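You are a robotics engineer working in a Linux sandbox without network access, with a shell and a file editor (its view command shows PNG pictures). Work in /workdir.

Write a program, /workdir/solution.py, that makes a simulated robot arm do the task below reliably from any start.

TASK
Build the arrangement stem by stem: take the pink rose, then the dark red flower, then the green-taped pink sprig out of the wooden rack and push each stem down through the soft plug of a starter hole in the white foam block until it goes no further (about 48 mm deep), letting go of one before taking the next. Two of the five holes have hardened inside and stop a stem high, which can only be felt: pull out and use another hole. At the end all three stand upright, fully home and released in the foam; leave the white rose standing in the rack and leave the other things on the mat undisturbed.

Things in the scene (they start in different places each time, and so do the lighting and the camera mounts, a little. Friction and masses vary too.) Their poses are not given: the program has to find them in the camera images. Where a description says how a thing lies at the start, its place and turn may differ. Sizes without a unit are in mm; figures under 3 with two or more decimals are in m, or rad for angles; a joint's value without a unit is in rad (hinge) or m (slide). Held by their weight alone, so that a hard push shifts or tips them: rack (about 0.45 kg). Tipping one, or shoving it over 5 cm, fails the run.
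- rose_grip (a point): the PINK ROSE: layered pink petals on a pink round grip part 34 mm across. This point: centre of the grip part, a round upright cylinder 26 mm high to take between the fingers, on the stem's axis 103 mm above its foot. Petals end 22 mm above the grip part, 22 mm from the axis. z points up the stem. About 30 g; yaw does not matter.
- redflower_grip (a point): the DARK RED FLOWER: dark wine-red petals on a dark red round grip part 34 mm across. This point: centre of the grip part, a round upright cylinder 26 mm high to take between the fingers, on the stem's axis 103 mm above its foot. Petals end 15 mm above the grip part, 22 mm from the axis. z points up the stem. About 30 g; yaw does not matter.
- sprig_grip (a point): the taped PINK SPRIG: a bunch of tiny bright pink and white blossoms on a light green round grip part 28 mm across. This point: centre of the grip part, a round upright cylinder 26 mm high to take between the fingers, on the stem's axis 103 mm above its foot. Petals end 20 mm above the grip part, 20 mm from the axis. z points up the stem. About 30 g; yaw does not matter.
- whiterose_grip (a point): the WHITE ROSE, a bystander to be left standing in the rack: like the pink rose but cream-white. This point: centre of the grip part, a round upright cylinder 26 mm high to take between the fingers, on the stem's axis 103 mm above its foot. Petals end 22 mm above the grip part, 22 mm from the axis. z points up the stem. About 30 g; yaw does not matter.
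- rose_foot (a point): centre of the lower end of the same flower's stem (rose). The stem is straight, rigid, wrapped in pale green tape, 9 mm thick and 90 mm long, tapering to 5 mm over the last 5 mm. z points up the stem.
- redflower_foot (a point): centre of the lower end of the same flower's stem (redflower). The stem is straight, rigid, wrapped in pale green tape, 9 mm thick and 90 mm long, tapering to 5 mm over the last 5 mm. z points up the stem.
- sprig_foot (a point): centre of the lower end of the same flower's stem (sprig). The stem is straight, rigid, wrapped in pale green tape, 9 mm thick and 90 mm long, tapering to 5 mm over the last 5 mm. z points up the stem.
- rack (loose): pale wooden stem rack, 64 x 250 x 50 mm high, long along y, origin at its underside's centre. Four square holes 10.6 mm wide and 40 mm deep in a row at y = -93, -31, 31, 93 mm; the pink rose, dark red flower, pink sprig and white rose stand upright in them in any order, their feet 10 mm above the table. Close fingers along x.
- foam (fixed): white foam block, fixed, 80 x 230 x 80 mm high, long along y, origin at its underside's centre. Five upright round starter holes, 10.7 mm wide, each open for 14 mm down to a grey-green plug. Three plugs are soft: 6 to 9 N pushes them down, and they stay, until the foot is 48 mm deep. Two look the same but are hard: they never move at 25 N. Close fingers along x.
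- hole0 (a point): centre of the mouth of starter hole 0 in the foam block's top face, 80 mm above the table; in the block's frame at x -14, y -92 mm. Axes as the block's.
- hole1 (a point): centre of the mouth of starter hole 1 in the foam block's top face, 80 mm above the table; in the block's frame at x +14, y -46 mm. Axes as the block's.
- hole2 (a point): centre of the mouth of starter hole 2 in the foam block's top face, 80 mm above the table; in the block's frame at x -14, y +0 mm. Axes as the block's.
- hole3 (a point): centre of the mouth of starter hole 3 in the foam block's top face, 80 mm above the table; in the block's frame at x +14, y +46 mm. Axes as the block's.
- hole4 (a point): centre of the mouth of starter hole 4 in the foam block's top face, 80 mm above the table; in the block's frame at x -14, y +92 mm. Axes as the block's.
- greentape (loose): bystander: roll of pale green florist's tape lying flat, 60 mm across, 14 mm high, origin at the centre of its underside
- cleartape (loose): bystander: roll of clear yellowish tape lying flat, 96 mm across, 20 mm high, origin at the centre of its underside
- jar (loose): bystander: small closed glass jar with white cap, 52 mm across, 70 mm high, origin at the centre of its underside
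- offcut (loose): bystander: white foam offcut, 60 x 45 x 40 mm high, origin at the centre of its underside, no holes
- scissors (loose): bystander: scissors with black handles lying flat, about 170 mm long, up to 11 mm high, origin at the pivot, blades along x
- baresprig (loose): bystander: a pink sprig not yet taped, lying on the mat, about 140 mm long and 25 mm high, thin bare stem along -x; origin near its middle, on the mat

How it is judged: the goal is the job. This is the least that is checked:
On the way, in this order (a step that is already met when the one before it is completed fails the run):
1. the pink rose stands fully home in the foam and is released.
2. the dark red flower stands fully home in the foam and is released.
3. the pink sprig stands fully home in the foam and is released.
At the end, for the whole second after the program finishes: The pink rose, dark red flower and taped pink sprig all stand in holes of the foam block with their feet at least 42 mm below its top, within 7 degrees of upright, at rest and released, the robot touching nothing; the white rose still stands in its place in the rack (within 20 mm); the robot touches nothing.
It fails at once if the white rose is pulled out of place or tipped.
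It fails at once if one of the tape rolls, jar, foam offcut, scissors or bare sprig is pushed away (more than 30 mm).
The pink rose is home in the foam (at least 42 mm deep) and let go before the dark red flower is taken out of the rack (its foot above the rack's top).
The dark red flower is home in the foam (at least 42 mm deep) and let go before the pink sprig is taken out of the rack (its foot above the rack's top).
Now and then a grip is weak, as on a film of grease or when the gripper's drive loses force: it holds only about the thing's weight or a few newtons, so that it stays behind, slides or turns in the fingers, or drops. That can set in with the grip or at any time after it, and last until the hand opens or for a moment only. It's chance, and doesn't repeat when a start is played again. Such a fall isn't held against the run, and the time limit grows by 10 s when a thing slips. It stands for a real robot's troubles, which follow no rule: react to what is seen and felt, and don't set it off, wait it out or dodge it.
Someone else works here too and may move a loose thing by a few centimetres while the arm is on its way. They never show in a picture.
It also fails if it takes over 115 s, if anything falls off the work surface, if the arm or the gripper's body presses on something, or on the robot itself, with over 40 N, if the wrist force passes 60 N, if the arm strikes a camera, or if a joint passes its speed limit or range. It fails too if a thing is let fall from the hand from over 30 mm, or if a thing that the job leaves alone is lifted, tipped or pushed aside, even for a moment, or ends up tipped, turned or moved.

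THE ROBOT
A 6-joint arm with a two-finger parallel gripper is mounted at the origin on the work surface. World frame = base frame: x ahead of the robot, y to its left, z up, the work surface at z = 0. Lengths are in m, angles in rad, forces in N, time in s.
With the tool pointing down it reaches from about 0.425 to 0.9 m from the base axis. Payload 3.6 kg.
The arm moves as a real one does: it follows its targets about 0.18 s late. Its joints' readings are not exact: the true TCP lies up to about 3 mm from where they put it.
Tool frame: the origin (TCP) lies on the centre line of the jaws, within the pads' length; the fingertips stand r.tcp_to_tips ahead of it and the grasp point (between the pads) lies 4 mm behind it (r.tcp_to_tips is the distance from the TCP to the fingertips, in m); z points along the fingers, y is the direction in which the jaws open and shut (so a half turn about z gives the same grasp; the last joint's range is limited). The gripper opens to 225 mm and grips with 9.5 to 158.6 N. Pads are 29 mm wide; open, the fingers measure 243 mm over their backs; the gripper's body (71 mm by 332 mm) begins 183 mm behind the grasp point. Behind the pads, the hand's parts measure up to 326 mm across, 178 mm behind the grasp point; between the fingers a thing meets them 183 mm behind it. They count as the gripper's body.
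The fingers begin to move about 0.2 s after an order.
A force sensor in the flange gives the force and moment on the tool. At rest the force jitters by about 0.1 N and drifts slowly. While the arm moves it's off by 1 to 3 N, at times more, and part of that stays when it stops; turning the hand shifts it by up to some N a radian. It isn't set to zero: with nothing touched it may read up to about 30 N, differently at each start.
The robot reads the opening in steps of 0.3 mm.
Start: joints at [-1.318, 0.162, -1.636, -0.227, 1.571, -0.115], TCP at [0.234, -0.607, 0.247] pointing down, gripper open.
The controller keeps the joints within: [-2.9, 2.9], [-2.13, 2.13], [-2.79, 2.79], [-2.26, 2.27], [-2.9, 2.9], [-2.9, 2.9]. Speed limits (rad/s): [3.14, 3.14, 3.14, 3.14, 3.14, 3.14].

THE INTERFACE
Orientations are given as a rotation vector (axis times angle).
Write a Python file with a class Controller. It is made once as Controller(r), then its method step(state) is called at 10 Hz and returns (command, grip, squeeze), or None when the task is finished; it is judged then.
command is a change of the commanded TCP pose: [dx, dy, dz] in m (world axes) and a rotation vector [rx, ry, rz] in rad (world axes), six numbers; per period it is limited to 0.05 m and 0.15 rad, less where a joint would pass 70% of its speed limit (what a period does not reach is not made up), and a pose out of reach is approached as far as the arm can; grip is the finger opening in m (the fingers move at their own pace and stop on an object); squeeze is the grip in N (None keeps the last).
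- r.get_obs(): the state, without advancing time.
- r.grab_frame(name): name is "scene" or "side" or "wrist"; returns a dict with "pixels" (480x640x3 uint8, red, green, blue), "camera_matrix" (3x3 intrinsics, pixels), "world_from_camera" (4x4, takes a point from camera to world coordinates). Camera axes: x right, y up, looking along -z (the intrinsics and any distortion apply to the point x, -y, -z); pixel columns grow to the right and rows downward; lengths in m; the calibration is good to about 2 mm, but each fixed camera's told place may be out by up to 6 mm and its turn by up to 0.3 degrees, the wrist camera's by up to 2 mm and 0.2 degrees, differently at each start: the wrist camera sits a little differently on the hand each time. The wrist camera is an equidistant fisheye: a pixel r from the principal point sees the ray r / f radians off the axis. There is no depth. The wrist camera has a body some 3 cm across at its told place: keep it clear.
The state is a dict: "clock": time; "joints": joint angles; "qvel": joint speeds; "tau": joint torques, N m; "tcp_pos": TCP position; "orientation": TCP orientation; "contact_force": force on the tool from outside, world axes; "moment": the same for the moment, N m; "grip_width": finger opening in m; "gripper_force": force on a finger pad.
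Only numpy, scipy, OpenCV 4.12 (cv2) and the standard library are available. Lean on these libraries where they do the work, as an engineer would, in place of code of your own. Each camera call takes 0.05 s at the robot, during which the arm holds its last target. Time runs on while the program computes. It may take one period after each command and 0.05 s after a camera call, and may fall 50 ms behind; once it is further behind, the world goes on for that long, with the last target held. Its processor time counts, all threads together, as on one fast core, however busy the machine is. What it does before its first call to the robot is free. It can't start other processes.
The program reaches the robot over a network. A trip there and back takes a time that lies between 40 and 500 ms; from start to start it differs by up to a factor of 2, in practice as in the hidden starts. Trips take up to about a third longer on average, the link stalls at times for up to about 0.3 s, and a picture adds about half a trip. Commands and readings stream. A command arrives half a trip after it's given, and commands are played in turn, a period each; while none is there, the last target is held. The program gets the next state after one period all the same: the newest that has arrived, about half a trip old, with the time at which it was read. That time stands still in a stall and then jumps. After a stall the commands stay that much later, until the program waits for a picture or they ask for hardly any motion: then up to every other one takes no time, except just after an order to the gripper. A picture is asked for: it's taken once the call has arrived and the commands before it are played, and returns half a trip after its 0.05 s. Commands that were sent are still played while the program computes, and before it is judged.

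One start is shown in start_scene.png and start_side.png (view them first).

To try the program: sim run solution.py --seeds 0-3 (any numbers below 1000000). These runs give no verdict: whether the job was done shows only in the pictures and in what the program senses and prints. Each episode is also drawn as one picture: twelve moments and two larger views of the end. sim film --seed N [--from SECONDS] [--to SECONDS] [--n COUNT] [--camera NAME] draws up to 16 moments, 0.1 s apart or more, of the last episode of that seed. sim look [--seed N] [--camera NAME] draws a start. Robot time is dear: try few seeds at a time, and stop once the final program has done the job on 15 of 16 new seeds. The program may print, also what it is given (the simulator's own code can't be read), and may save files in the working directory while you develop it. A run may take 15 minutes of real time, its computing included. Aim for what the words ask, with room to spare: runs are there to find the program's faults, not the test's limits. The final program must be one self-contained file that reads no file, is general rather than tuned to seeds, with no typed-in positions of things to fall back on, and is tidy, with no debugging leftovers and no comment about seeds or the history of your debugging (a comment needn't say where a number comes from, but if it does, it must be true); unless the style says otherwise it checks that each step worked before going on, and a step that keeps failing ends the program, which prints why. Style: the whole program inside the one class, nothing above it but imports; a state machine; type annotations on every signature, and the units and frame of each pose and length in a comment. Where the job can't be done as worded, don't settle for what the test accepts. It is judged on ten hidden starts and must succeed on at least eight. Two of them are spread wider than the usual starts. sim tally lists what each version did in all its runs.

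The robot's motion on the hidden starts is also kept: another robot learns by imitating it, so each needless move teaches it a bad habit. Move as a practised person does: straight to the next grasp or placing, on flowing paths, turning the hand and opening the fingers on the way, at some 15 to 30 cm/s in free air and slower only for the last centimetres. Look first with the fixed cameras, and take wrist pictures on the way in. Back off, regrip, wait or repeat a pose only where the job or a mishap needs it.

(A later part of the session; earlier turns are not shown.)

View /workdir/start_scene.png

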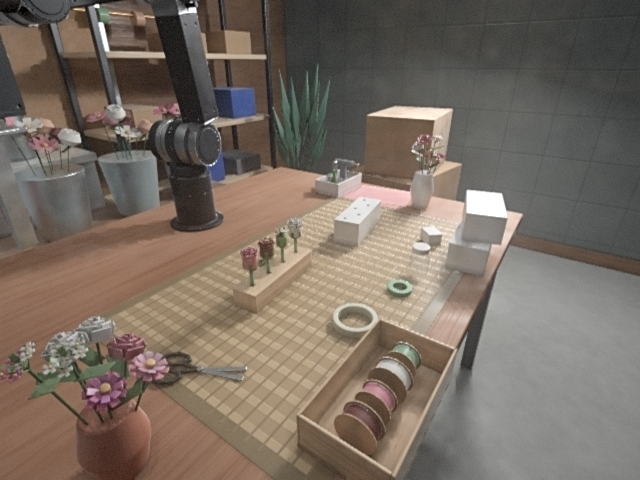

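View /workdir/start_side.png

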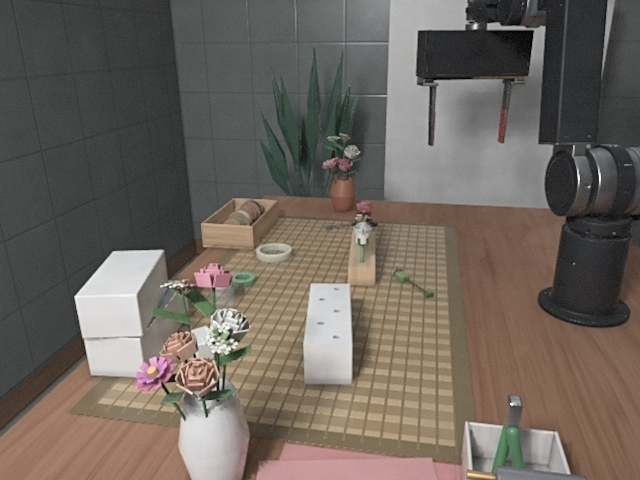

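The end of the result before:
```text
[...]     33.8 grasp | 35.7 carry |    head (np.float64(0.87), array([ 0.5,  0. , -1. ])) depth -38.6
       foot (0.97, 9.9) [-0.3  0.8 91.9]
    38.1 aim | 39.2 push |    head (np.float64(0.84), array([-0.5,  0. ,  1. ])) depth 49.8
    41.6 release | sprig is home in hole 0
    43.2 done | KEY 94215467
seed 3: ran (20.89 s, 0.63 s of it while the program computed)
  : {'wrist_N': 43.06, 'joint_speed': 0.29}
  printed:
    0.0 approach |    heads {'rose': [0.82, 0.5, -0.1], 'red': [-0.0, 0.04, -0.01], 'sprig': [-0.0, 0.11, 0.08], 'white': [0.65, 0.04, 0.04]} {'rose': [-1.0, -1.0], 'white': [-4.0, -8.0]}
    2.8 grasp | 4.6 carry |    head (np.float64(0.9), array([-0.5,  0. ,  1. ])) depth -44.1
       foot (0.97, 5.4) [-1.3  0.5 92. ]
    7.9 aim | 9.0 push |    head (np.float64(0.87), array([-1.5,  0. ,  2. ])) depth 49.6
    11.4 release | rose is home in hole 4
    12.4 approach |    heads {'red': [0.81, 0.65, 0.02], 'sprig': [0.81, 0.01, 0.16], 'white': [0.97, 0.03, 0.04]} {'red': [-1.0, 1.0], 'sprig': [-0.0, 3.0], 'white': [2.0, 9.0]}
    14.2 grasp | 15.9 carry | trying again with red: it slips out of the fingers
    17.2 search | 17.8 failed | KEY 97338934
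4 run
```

```bash
cd /workdir; cat > lg.py <<'E'
import numpy as np,pickle,sys
np.set_printoptions(precision=1,suppress=True,linewidth=170)
d=pickle.load(open(f'data/r{sys.argv[1]}.pkl','rb'))
f0=d['log'][0][2]['contact_force']
for t,p,s,dep in d['log']:
    if float(sys.argv[2])<=s['clock']<=float(sys.argv[3]): print(t,'%.2f cmd %.1f z %.1f d %.1f'%(s['clock'],p[2]*1e3,s['tcp_pos'][2]*1e3,dep*1e3),(s['tcp_pos']-p)[:2]*1e3,s['contact_force']-f0,round(s['grip_width']*1e3,1),round(s['gripper_force'],1))
print()
E
python3 lg.py 1 19.5 25.8; python3 lg.py 3 8.6 12.6;python3 lg.py 3 15.5 17.4; python3 lg.py 2 12.7 14.4
```

View /workdir/pics/film_12_3.png

```text
grasp 19.63 cmd 177.3 z 196.3 d -27.1 [ 2.3 -0.3] [0.1 0.1 0.3] 70.1 0.0
grasp 19.74 cmd 155.1 z 195.8 d -26.7 [ 4.7 -2.5] [-0.1  0.2  0.4] 70.1 0.0
grasp 19.84 cmd 131.4 z 195.6 d -26.5 [ 5.1 -2.9] [-0.3  0.1 -0. ] 70.1 0.0
grasp 19.94 cmd 115.7 z 196.4 d -27.2 [ 7.7 -3.4] [ 1.  -0.1  3.4] 70.1 0.0
grasp 20.04 cmd 105.5 z 190.2 d -21.0 [ 8.2 -3.4] [-0.6  1.   3.6] 70.1 0.0
grasp 20.14 cmd 101.0 z 174.4 d -5.2 [ 6.2 -3.2] [-0.5  0.6  3.1] 70.1 0.0
grasp 20.25 cmd 101.0 z 152.3 d 16.9 [ 5.1 -3. ] [1.  1.3 0.1] 70.1 0.0
grasp 20.34 cmd 101.0 z 134.7 d 34.5 [ 4.3 -2.9] [ 0.5  0.  -1. ] 70.1 0.0
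grasp 20.44 cmd 101.0 z 120.0 d 49.1 [ 3.8 -2.8] [ 1.4  1.3 -2.4] 70.1 0.0
grasp 20.54 cmd 101.0 z 110.7 d 58.4 [ 3.4 -2.8] [1.1 0.6 0.2] 70.1 0.0
grasp 20.65 cmd 101.0 z 105.4 d 63.7 [ 2.3 -2.6] [ 0.1  0.1 -0.4] 70.1 0.0
grasp 20.74 cmd 101.0 z 103.6 d 65.6 [ 1.6 -2.3] [-0.1  0.3  0.8] 63.7 0.0
grasp 20.83 cmd 101.0 z 102.7 d 66.4 [ 1.1 -1.6] [0.1 0.  1.1] 52.1 0.0
grasp 20.94 cmd 101.0 z 102.2 d 66.9 [ 0.7 -1. ] [0.2 0.5 0.6] 37.7 0.0
carry 21.04 cmd 102.7 z 102.1 d 70.0 [ 0.6 -0.8] [-0.3 -0.4  2.7] 33.8 19.9
carry 21.51 cmd 105.4 z 101.9 d 70.2 [ 0.4 -0.5] [ 0.4 -0.7  5.4] 33.8 19.9
carry 21.61 cmd 109.5 z 101.9 d 70.1 [ 0.4 -0.5] [ 0.4 -0.6  5.8] 33.8 19.9
carry 21.71 cmd 115.5 z 101.9 d 70.2 [ 0.4 -0.5] [ 0.4 -0.6  5.6] 33.8 19.9
carry 21.81 cmd 124.6 z 101.9 d 70.2 [ 0.4 -0.5] [ 0.5 -0.8  5.7] 33.8 19.9
carry 21.92 cmd 138.2 z 101.6 d 70.4 [-0.2 -0.4] [ 3.2 -0.7 14.7] 33.8 19.8
carry 22.00 cmd 158.6 z 101.6 d 70.5 [-2.1 -0.2] [ 2.2 -0.4  3.6] 33.8 19.9
carry 22.10 cmd 185.8 z 103.9 d 68.2 [-3.3 -3.8] [ 0.6  0.5 -2.8] 33.8 19.9
carry 22.21 cmd 209.0 z 113.4 d 58.7 [  2.1 -19. ] [ 0.5  0.1 -1.7] 33.8 19.9
carry 22.31 cmd 220.3 z 125.4 d 46.7 [ 10.  -43.9] [ 0.8 -0.2 -2.2] 33.8 19.9
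carry 22.41 cmd 222.1 z 141.0 d 31.1 [ 17.8 -71. ] [ 0.4 -1.  -3.1] 33.8 19.9
carry 22.51 cmd 222.1 z 162.4 d 9.7 [ 25.3 -96.1] [ 0.7 -3.8 -0.4] 33.8 19.9
carry 22.61 cmd 222.1 z 185.8 d -13.7 [  31.4 -115.3] [ 2.2 -3.3  2.1] 33.8 19.9
carry 22.71 cmd 222.1 z 204.4 d -32.3 [  34.8 -125.8] [ 0.2 -3.8  3.1] 33.8 19.9
carry 22.81 cmd 222.1 z 214.4 d -42.3 [  36.1 -130.2] [ 0.9 -0.9  2.2] 33.8 19.9
carry 22.91 cmd 222.0 z 218.6 d -46.5 [  36.6 -131.7] [ 1.3 -0.3 -0. ] 33.8 19.9
carry 23.00 cmd 220.8 z 221.6 d -49.5 [  38.3 -132.2] [1.3 0.4 1.6] 33.8 19.9
carry 23.11 cmd 218.3 z 223.7 d -51.6 [  36.2 -119.7] [-0.9  0.3 -2.2] 33.8 19.9
carry 23.22 cmd 211.3 z 223.9 d -51.8 [ 30.2 -97.6] [ 2.5 -0.6  0.4] 33.8 19.9
carry 23.30 cmd 207.1 z 223.9 d -51.8 [ 23.  -75.1] [0.7 0.7 1.1] 33.8 19.9
aim 23.41 cmd 204.2 z 222.9 d -50.9 [ 15.1 -47.7] [-1.6  1.4  1.5] 33.8 19.9
aim 24.05 cmd 196.0 z 208.5 d -36.4 [ 9.4 -1.7] [-0.3 -0.1  0. ] 33.8 19.9
aim 24.14 cmd 188.7 z 208.2 d -36.1 [15.1 -2.3] [-0.4  0.   0. ] 33.8 19.9
aim 24.24 cmd 183.3 z 207.7 d -35.6 [18.1 -2.7] [ 0.2 -0.5  1. ] 33.8 19.9
aim 24.34 cmd 179.0 z 205.4 d -33.3 [17.2 -2.5] [ 1.2 -1.8  2. ] 33.8 19.9
aim 24.44 cmd 176.1 z 198.8 d -26.7 [13.1 -2.1] [ 0.8 -0.5  1.2] 33.8 19.9
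push 24.54 cmd 172.6 z 191.0 d -18.9 [ 7.3 -1.6] [ 0.2 -0.7 -1.6] 33.8 19.9
push 24.64 cmd 169.1 z 185.7 d -13.6 [ 3.2 -1. ] [-0.7  0.1 -0.8] 33.8 19.9
push 24.74 cmd 165.6 z 181.7 d -9.6 [ 1.1 -0.7] [ 0.1  0.3 -1.1] 33.8 19.9
push 24.85 cmd 162.1 z 179.0 d -6.9 [ 0.5 -0.5] [-0.1 -0.4  0.1] 33.8 10.9
push 24.94 cmd 158.6 z 177.6 d -5.5 [ 0.6 -0.3] [ 0.  -0.1 -0.2] 33.8 3.9
push 25.04 cmd 155.1 z 175.3 d -3.2 [ 0.9 -0.2] [-0.2 -0.2  1.1] 33.8 3.8
push 25.14 cmd 153.1 z 171.9 d 0.2 [1.4 0.1] [-4.2 -1.1 19.3] 33.5 20.0
push 25.24 cmd 170.3 z 170.3 d 1.8 [3.3 0.8] [-4.6 -1.  30.2] 33.5 19.9
pull_out 25.34 cmd 172.4 z 168.8 d 0.3 [5.1 1.4] [-3.4 -0.5 37.5] 33.8 19.7

aim 8.62 cmd 188.7 z 208.1 d -36.1 [15.7 -5.9] [ 0.2 -0.4 -0.4] 33.5 20.0
aim 8.72 cmd 183.4 z 207.2 d -35.2 [18.6 -6.8] [ 0.6 -0.7  0.3] 33.5 20.0
aim 8.82 cmd 179.0 z 203.1 d -31.1 [16.4 -5.9] [ 1.2 -0.8  0.9] 33.5 20.0
aim 8.92 cmd 176.0 z 195.2 d -23.2 [10.9 -4.3] [ 0.9 -1.3 -0.2] 33.5 20.0
push 9.02 cmd 172.5 z 188.2 d -16.2 [ 5.3 -2.6] [ 0.6 -0.4 -1.3] 33.5 20.0
push 9.12 cmd 169.0 z 183.5 d -11.5 [ 2.  -1.2] [ 0.6 -0.6 -0.7] 33.5 20.0
push 9.22 cmd 165.5 z 180.2 d -8.2 [ 0.6 -0.6] [-0.2 -0.2 -0.5] 33.5 20.0
push 9.32 cmd 162.0 z 178.2 d -6.2 [ 0.5 -0.3] [-0.1 -1.  -0.3] 33.5 20.0
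push 9.42 cmd 158.5 z 176.5 d -4.5 [ 0.8 -0.1] [-0.6 -0.5  1. ] 33.5 20.0
push 9.52 cmd 155.0 z 172.9 d -0.9 [ 0.7 -0.1] [ 0.4 -1.   0.5] 33.5 20.0
push 9.62 cmd 153.0 z 168.5 d 3.5 [ 0.4 -0.2] [ 0.  -0.7  0.1] 33.5 20.0
push 9.72 cmd 153.0 z 164.3 d 7.7 [ 0.2 -0.2] [ 0.3 -0.8 -0. ] 33.5 20.0
push 9.82 cmd 153.0 z 160.3 d 11.7 [ 0.2 -0.2] [ 0.7 -0.4 -0.1] 33.5 20.0
push 9.92 cmd 152.2 z 157.2 d 14.8 [ 0.3 -0.2] [-1.2 -0.7  7.7] 33.5 20.0
push 10.02 cmd 150.5 z 155.5 d 16.5 [ 0.7 -0. ] [-1.9 -0.4  7.3] 33.5 20.0
push 10.12 cmd 147.0 z 154.7 d 17.3 [0.7 0. ] [-2.1 -0.6  7.4] 33.5 20.0
push 10.22 cmd 143.5 z 154.3 d 17.7 [0.7 0. ] [-2.2 -1.   7.9] 33.5 20.0
push 10.32 cmd 140.0 z 153.5 d 18.5 [0.7 0. ] [-2.7 -1.4  8.1] 33.5 20.0
push 10.42 cmd 136.5 z 151.8 d 20.2 [0.8 0.1] [-3.5 -1.2  8.3] 33.5 20.0
push 10.52 cmd 133.0 z 149.0 d 23.0 [0.7 0.1] [-3.5 -0.8  9.1] 33.5 20.0
push 10.62 cmd 129.5 z 145.7 d 26.3 [0.7 0. ] [-3.4 -1.6  8.4] 33.5 20.0
push 10.72 cmd 126.0 z 142.3 d 29.7 [0.7 0.1] [-2.9 -1.1  8.5] 33.5 20.0
push 10.82 cmd 122.5 z 138.8 d 33.2 [0.7 0.1] [-3.7 -0.5  9.8] 33.5 20.0
push 10.92 cmd 119.0 z 135.3 d 36.7 [0.7 0. ] [-4.2 -1.5  9.8] 33.5 20.0
push 11.02 cmd 119.0 z 131.8 d 40.2 [0.6 0. ] [-4.  -1.1 10. ] 33.5 20.0
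push 11.12 cmd 119.0 z 128.2 d 43.8 [0.6 0. ] [-4.1 -0.8  9.7] 33.5 20.0
push 11.22 cmd 119.0 z 124.7 d 47.3 [0.5 0.1] [-5.  -1.  10.7] 33.5 20.0
push 11.32 cmd 122.9 z 122.9 d 49.1 [1.3 0.4] [-13.9  -2.4  30.2] 33.5 20.0
release 11.41 cmd 122.9 z 122.6 d 49.4 [2.  0.6] [-12.3  -2.1  30.8] 33.8 19.9
release 11.97 cmd 122.9 z 122.1 d 49.9 [1.6 0.4] [-6.7 -0.9 41.2] 33.8 19.8
release 12.07 cmd 122.9 z 122.1 d 49.9 [1.6 0.4] [-6.5 -1.  41.8] 33.8 19.8
release 12.17 cmd 122.9 z 122.0 d 49.9 [1.5 0.4] [-7.1 -1.2 42.3] 33.8 19.8
release 12.28 cmd 122.9 z 121.2 d 50.8 [ 0.4 -0. ] [-0.5  0.9  1.9] 35.7 0.0
approach 12.38 cmd 127.3 z 120.4 d 51.6 [-0.7 -0.4] [ 0.4 -0.1 -0.1] 47.4 0.0
approach 12.47 cmd 139.1 z 119.7 d 52.3 [-1.7 -0.8] [ 0.2 -0.5 -0.6] 60.4 0.0
approach 12.57 cmd 157.3 z 119.3 d 52.7 [-2.3 -1. ] [ 1.2  0.1 -1.1] 68.7 0.0

grasp 15.53 cmd 101.0 z 107.9 d 64.1 [ 3.2 -2.1] [ 1.1 -0.8 -0.8] 70.1 0.0
grasp 15.62 cmd 101.0 z 104.6 d 67.4 [ 2.1 -1.6] [ 0.8 -0.2  0.7] 67.9 0.0
grasp 15.72 cmd 101.0 z 103.2 d 68.8 [ 1.3 -1.3] [ 0.8 -0.7  0.6] 56.5 0.0
grasp 15.82 cmd 101.0 z 102.5 d 69.5 [ 0.8 -1.1] [ 0.7 -0.8  0.7] 43.2 0.0
carry 15.93 cmd 102.7 z 102.2 d 70.0 [ 0.5 -1. ] [ 0.9 -1.   1.7] 33.5 20.0
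carry 16.32 cmd 105.4 z 101.6 d 70.6 [ 0.1 -0.8] [ 0.4 -0.9  0.7] 34.1 0.7
carry 16.42 cmd 109.3 z 101.6 d 70.6 [ 0.  -0.8] [ 0.4 -1.   0.7] 34.1 0.7
carry 16.52 cmd 115.3 z 101.6 d 70.5 [ 0.1 -0.8] [ 0.5 -1.   0.5] 34.1 0.7
carry 16.62 cmd 124.1 z 101.2 d 70.9 [-0.5 -0.6] [ 1.1 -0.9  1.7] 34.1 0.7
carry 16.72 cmd 137.3 z 100.4 d 71.8 [-3.7  0.9] [ 0.1 -1.1 -2. ] 34.3 0.6
carry 16.82 cmd 157.0 z 105.3 d 66.9 [-2.9  0.8] [ 0.6 -0.9 -1.2] 34.3 0.7
carry 16.92 cmd 184.1 z 112.8 d 59.4 [-1.6  0.4] [ 0.1  0.6 -0.7] 34.1 0.7
carry 17.01 cmd 212.1 z 121.4 d 50.8 [-0.9 -0.3] [ 0.7 -0.6 -0.7] 33.8 0.7
carry 17.12 cmd 238.9 z 135.0 d 37.2 [-1.2 -7.5] [ 0.8 -0.4 -1.8] 31.3 0.0
search 17.22 cmd 242.7 z 153.3 d 18.8 [-0.8 -7.1] [ 1.  -1.  -1.2] 23.3 0.0
search 17.31 cmd 253.3 z 174.2 d -2.0 [-0.1 -6. ] [ 1.1 -1.6 -3. ] 22.2 0.0

push 12.75 cmd 172.1 z 191.9 d -16.8 [-0.9 -1.1] [ 0.6 -0.7  0.2] 33.5 20.0
push 12.85 cmd 168.6 z 186.1 d -10.9 [ 0.  -1.1] [-0.6  0.1  0.5] 33.5 20.0
push 12.95 cmd 165.1 z 181.8 d -6.6 [ 0.3 -1.1] [-0.3 -1.6  0.4] 33.5 20.0
push 13.05 cmd 161.6 z 178.0 d -2.8 [ 0.4 -1.1] [-0.4 -0.5  0.4] 33.5 20.0
push 13.15 cmd 158.1 z 174.3 d 0.8 [ 0.3 -1.1] [-0.2 -1.1  0.6] 33.5 20.0
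push 13.25 cmd 156.1 z 170.7 d 4.4 [ 0.3 -1.1] [-0.9 -0.1  0.7] 33.5 20.0
push 13.35 cmd 156.1 z 167.1 d 8.0 [ 0.2 -1.1] [-0.6 -1.  -0.4] 33.5 20.0
push 13.45 cmd 156.1 z 163.6 d 11.5 [ 0.2 -0.8] [-1.3 -1.1  0.4] 33.5 20.0
push 13.55 cmd 155.3 z 160.3 d 14.8 [ 0.1 -0.5] [-1.1 -0.8 -0.2] 33.5 20.0
push 13.65 cmd 151.8 z 158.0 d 17.1 [ 0.1 -0.4] [-1.8 -1.   6.4] 33.5 20.0
push 13.75 cmd 148.3 z 157.9 d 17.2 [ 0.8 -0.2] [-3.2 -0.5  9.6] 33.5 20.0
push 13.85 cmd 144.8 z 157.8 d 17.3 [ 1.1 -0.2] [-3.9 -0.8 12.2] 33.5 20.0
push 13.95 cmd 141.3 z 157.5 d 17.6 [ 1.7 -0.1] [-5.3  0.2 19.3] 33.5 20.0
push 14.05 cmd 156.9 z 156.9 d 18.3 [ 3.3 -0.1] [-6.1 -0.  33.6] 33.8 19.9
pull_out 14.15 cmd 159.1 z 155.9 d 14.2 [ 5.4 -0.1] [-1.5 -0.6 41. ] 34.1 19.8
```

```text
The path /workdir/pics/film_12_3.png does not exist. Please provide a valid path.
```

```bash
cd /workdir; cat > kin.py <<'E'
import numpy as np,pickle
from scipy.optimize import least_squares
np.set_printoptions(precision=1,suppress=True,linewidth=170)
L=[pickle.load(open(f'data/r{i}.pkl','rb'))['log'] for i in range(4)]
Q=np.array([l[2]['joints'] for x in L for l in x]);P=np.array([l[2]['tcp_pos'] for x in L for l in x])
r=P[:,0]*np.cos(Q[:,0])+P[:,1]*np.sin(Q[:,0]); lat=-P[:,0]*np.sin(Q[:,0])+P[:,1]*np.cos(Q[:,0])
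print(lat.mean(),lat.std(),(Q[:,1]-Q[:,2]+Q[:,3]).mean(),(Q[:,1]-Q[:,2]+Q[:,3]).std())
def B(Q): return np.stack([np.ones(Q.shape[:-1]),np.exp(-1j*Q[...,1]),np.exp(-1j*(Q[...,1]-Q[...,2])),np.exp(-1j*(Q[...,1]-Q[...,2]+Q[...,3]))],-1)
c,res,*_=np.linalg.lstsq(B(Q),r+1j*P[:,2]);print(c*1e3,res)
def ik(p):
    rr=np.sqrt(p[0]**2+p[1]**2-lat.mean()**2)
    def f(x):
        e=B(np.array([0,x[0],x[1],np.pi/2-x[0]+x[1]]))@c-(rr+1j*p[2]);return [e.real,e.imag]
    x=least_squares(f,[0,-1.9]).x
    return np.array([np.arctan2(p[1],p[0])-np.arctan2(lat.mean(),rr),x[0],x[1],np.pi/2-x[0]+x[1]])
for s,a,b in((3,4.2,6),(2,10,11.6),(3,11.1,12.9)):
  q0=None
  for t,p,st,_ in L[s]:
    if a<st['clock']<b:
        q=ik(p)
        if q0 is None:q0=q
        print(t,round(st['clock'],2),(q-q0)*1e3,(st['joints'][:4]-q0)*1e3,st['tau'][:4],st['tcp_pos']*1e3,st['contact_force']-L[s][0][2]['contact_force'])
  print()
E
python3 kin.py; ls pics | tail -20
```

```text
0.07478052270967273 0.000168547572205384 1.5701716600174076 0.004002364375395481
[  0. +279.9j  -0. +429.4j   0. +344.5j 379.8+240.9j] [0.]
grasp 4.27 [0. 0. 0. 0.] [ 2.1 -6.   3.6  7. ] [ -7.9  -6.9  19.1 -18. ] [ 439.7 -225.4  104. ] [ 1.  -0.2  0.2]
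grasp 4.37 [0. 0. 0. 0.] [ 2.2 -3.3  2.1  3.6] [-12.5  -6.2  18.7 -18. ] [ 439.7 -225.4  102.8] [ 0.3 -0.7  0.7]
grasp 4.47 [0. 0. 0. 0.] [ 2.  -2.   1.7  2.5] [-13.   -6.   18.6 -18. ] [ 439.6 -225.4  102.3] [ 0.  -0.6  0.9]
carry 4.57 [ 0.  -3.5  3.1  6.7] [ 1.2 -1.4  1.6  2. ] [-13.   -5.3  18.2 -17.6] [ 439.4 -225.8  102. ] [ 0.4 -0.7  1.9]
carry 4.96 [ 0.  -9.1  8.2 17.2] [-0.3 -0.9  1.6  1.5] [-13.4  -3.7  17.1 -16.4] [ 439.2 -226.4  101.8] [ 1.2 -0.3  4.7]
carry 5.06 [  0.  -17.2  15.7  32.9] [-0.4 -0.8  1.6  1.6] [-13.4  -3.8  16.9 -16. ] [ 439.2 -226.5  101.8] [ 1.3 -0.2  5.1]
carry 5.16 [  0.  -28.8  27.1  56. ] [-0.4 -0.8  1.6  1.6] [-13.4 -18.2  22.4 -10.9] [ 439.2 -226.5  101.8] [ 1.3 -0.4  5. ]
carry 5.26 [  0.  -45.4  44.6  90. ] [-0.4 -0.9  1.7  2.1] [-13.4 -49.4  35.6  -1. ] [ 439.  -226.4  101.7] [ 3.2 -1.1 10.7]
carry 5.36 [  0.  -68.3  71.4 139.7] [-0.4 -3.   2.8  9.3] [-13.4 -56.2  44.8  -0.7] [ 437.6 -225.4  101.6] [ 4.6 -1.2  8. ]
carry 5.46 [  0.  -98.6 113.  211.6] [-0.4 -9.1  7.2 26.6] [-13.4 -64.6  55.   -4.4] [ 435.4 -223.8  102.7] [ 0.5 -1.  -2.9]
carry 5.55 [   0.  -133.2  173.5  306.7] [ -0.4 -20.1  18.4  48.6] [-13.4 -63.   54.5  -3.9] [ 435.6 -223.9  108.4] [ 1.1 -1.2 -2.7]
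carry 5.66 [   0.8 -161.2  239.   400.3] [ -0.4 -38.6  38.5  83.8] [-13.4 -62.2  55.5  -3.3] [ 436.9 -224.9  119.2] [-0.5 -0.9 -0.9]
carry 5.76 [  13.7 -187.6  300.5  488.1] [ -0.4 -60.2  64.  130.5] [-13.4 -63.7  58.7  -2.8] [ 437.2 -225.1  131.8] [-0.  -0.6 -1.6]
carry 5.86 [  48.6 -214.9  339.5  554.3] [ -0.4 -87.6 102.3 196.2] [-13.3 -63.1  61.1  -2. ] [ 437.6 -225.4  149.7] [ 0.2 -1.  -2.7]
carry 5.96 [  99.  -238.6  345.8  584.3] [  -0.4 -118.   154.8  278.5] [-10.9 -59.4  61.4  -2. ] [ 438.2 -225.8  173.3] [ 1.1 -0.7 -1.5]

pull_out 10.1 [0. 0. 0. 0.] [ -0.5   5.8  -8.3 -21.4] [ 13.1   3.9  12.  -13.8] [501.5 132.1 157.2] [-5.5 -0.5 25.1]
pull_out 10.68 [-0.  -4.5  7.  11.5] [ -0.5   6.2  -7.6 -19.2] [ 13.1 -33.5  35.8   2.6] [501.1 132.  156.8] [-1.4 -0.9 33.6]
pull_out 10.78 [ -0.  -10.9  17.4  28.4] [ -0.5   6.2  -7.5 -18.9] [ 13.1 -33.7  35.9   2.7] [501.  132.  156.8] [-1.5 -0.8 33.5]
pull_out 10.88 [ -0.  -19.9  33.   53. ] [ -0.6   6.2  -6.7 -17.4] [ 13.1 -43.6  37.    2.8] [500.9 131.9 156.9] [-0.6 -1.3 30.8]
pull_out 10.97 [ -0.  -32.2  56.5  88.7] [ -0.6   5.7  -4.7 -12.5] [ 13.1 -50.   41.5   1.8] [500.2 131.8 157. ] [ 2.7 -1.7 19.8]
pull_out 11.07 [ -7.  -50.4  88.4 138.8] [-0.6  3.  -0.9 -0.3] [ 13.1 -59.1  51.3  -1.7] [498.  131.6 157.5] [ 4.5 -1.6  2.7]
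pull_out 11.18 [-42.5 -71.1 100.7 171.8] [-0.6 -1.9  7.1 16.9] [ 13.1 -63.1  55.1  -2.5] [496.4 131.4 160.2] [ 5.  -2.1 -4. ]
pull_out 11.28 [-75.  -80.7  93.3 174. ] [ -0.6 -10.   21.1  39.4] [ 13.1 -63.8  56.9  -1.9] [496.4 131.4 166.6] [ 3.  -0.9 -2.1]
pull_out 11.38 [-96.6 -86.4  88.8 175.2] [ -0.6 -22.2  42.4  74.1] [ -4.1 -63.6  59.4  -3.4] [495.9 131.4 176.1] [-0.9 -2.4 -1.8]
pull_out 11.47 [-104.3  -88.2   87.3  175.6] [ -6.2 -38.2  66.9 113.5] [-19.  -60.9  56.3  -3.5] [496.  128.5 188.4] [-0.9  2.3  0.6]
aim 11.57 [-104.1  -80.1   84.7  164.8] [-28.2 -55.6  82.7 145.5] [-16.8 -57.4  54.7  -4.3] [496.1 117.4 198.4] [0.1 0.4 0.7]

push 11.12 [0. 0. 0. 0.] [ -0.3 -15.7  16.5  30.5] [ 12.1  -4.   17.8 -18. ] [460.3 241.2 128.2] [-4.1 -0.8  9.7]
push 11.22 [0. 0. 0. 0.] [-0.3 -9.7  9.7 17.9] [ 12.   -4.5  17.8 -18. ] [460.2 241.2 124.7] [-5.  -1.  10.7]
push 11.32 [ 0.  -7.   7.4 14.4] [-0.3 -5.6  5.5  7.3] [ 12.1   2.4  13.3 -16. ] [461.1 241.5 122.9] [-13.9  -2.4  30.2]
release 11.41 [ 0.  -7.   7.4 14.4] [-0.3 -4.2  4.1  2.7] [ 12.1   3.4  12.3 -15.5] [461.7 241.7 122.6] [-12.3  -2.1  30.8]
release 11.97 [ 0.  -7.   7.4 14.4] [-0.3 -3.7  3.6  2.7] [ 12.1 -38.1  35.2   2.3] [461.3 241.6 122.1] [-6.7 -0.9 41.2]
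release 12.07 [ 0.  -7.   7.4 14.4] [-0.3 -3.7  3.6  2.8] [ 12.1 -38.2  35.3   2.4] [461.3 241.6 122.1] [-6.5 -1.  41.8]
release 12.17 [ 0.  -7.   7.4 14.4] [-0.3 -3.8  3.6  3. ] [ 12.1 -38.3  35.4   2.2] [461.3 241.6 122. ] [-7.1 -1.2 42.3]
release 12.28 [ 0.  -7.   7.4 14.4] [-0.3 -3.6  3.4  5.8] [ 12.1 -38.3  35.4  -6.5] [460.1 241.1 121.2] [-0.5  0.9  1.9]
approach 12.38 [  0.  -14.5  15.6  30.1] [-0.4 -3.5  3.3  8.7] [ 11.9 -46.1  39.8  -4.2] [459.  240.7 120.4] [ 0.4 -0.1 -0.1]
approach 12.47 [  0.  -33.9  38.8  72.7] [-0.3 -3.6  3.3 11.6] [ 11.5 -57.9  46.3  -4.7] [458.  240.4 119.7] [ 0.2 -0.5 -0.6]
approach 12.57 [  0.  -60.9  75.7 136.5] [-0.4 -3.6  3.3 13.5] [ 11.2 -66.2  53.3  -4.6] [457.4 240.1 119.3] [ 1.2  0.1 -1.1]
approach 12.68 [ -5.2 -96.9 128.8 225.8] [-0.4 -6.7  6.2 18.5] [ 10.8 -65.9  54.5  -4. ] [457.6 240.2 121.1] [ 0.4 -0.1 -1.1]
approach 12.78 [ -42.7 -139.   152.   291. ] [ -0.4 -15.8  16.7  36.4] [ 10.5 -67.9  56.5  -3.2] [458.3 240.5 127. ] [ 0.5 -0.6 -2. ]
approach 12.87 [ -97.4 -170.3  131.9  302.2] [ -0.4 -31.2  35.8  69.8] [ 10.3 -67.5  57.8  -2.6] [458.9 240.7 136.9] [ 0.1 -0.5 -2.2]

film_10_2.png
film_10_3.png
film_10_4.png
film_10_5.png
film_10_6.png
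film_10_7.png
film_10_8.png
film_10_9.png
film_11_2.png
film_15_0.png
film_15_1.png
film_15_2.png
film_15_3.png
look_1.png
look_2.png
look_3.png
look_4.png
```

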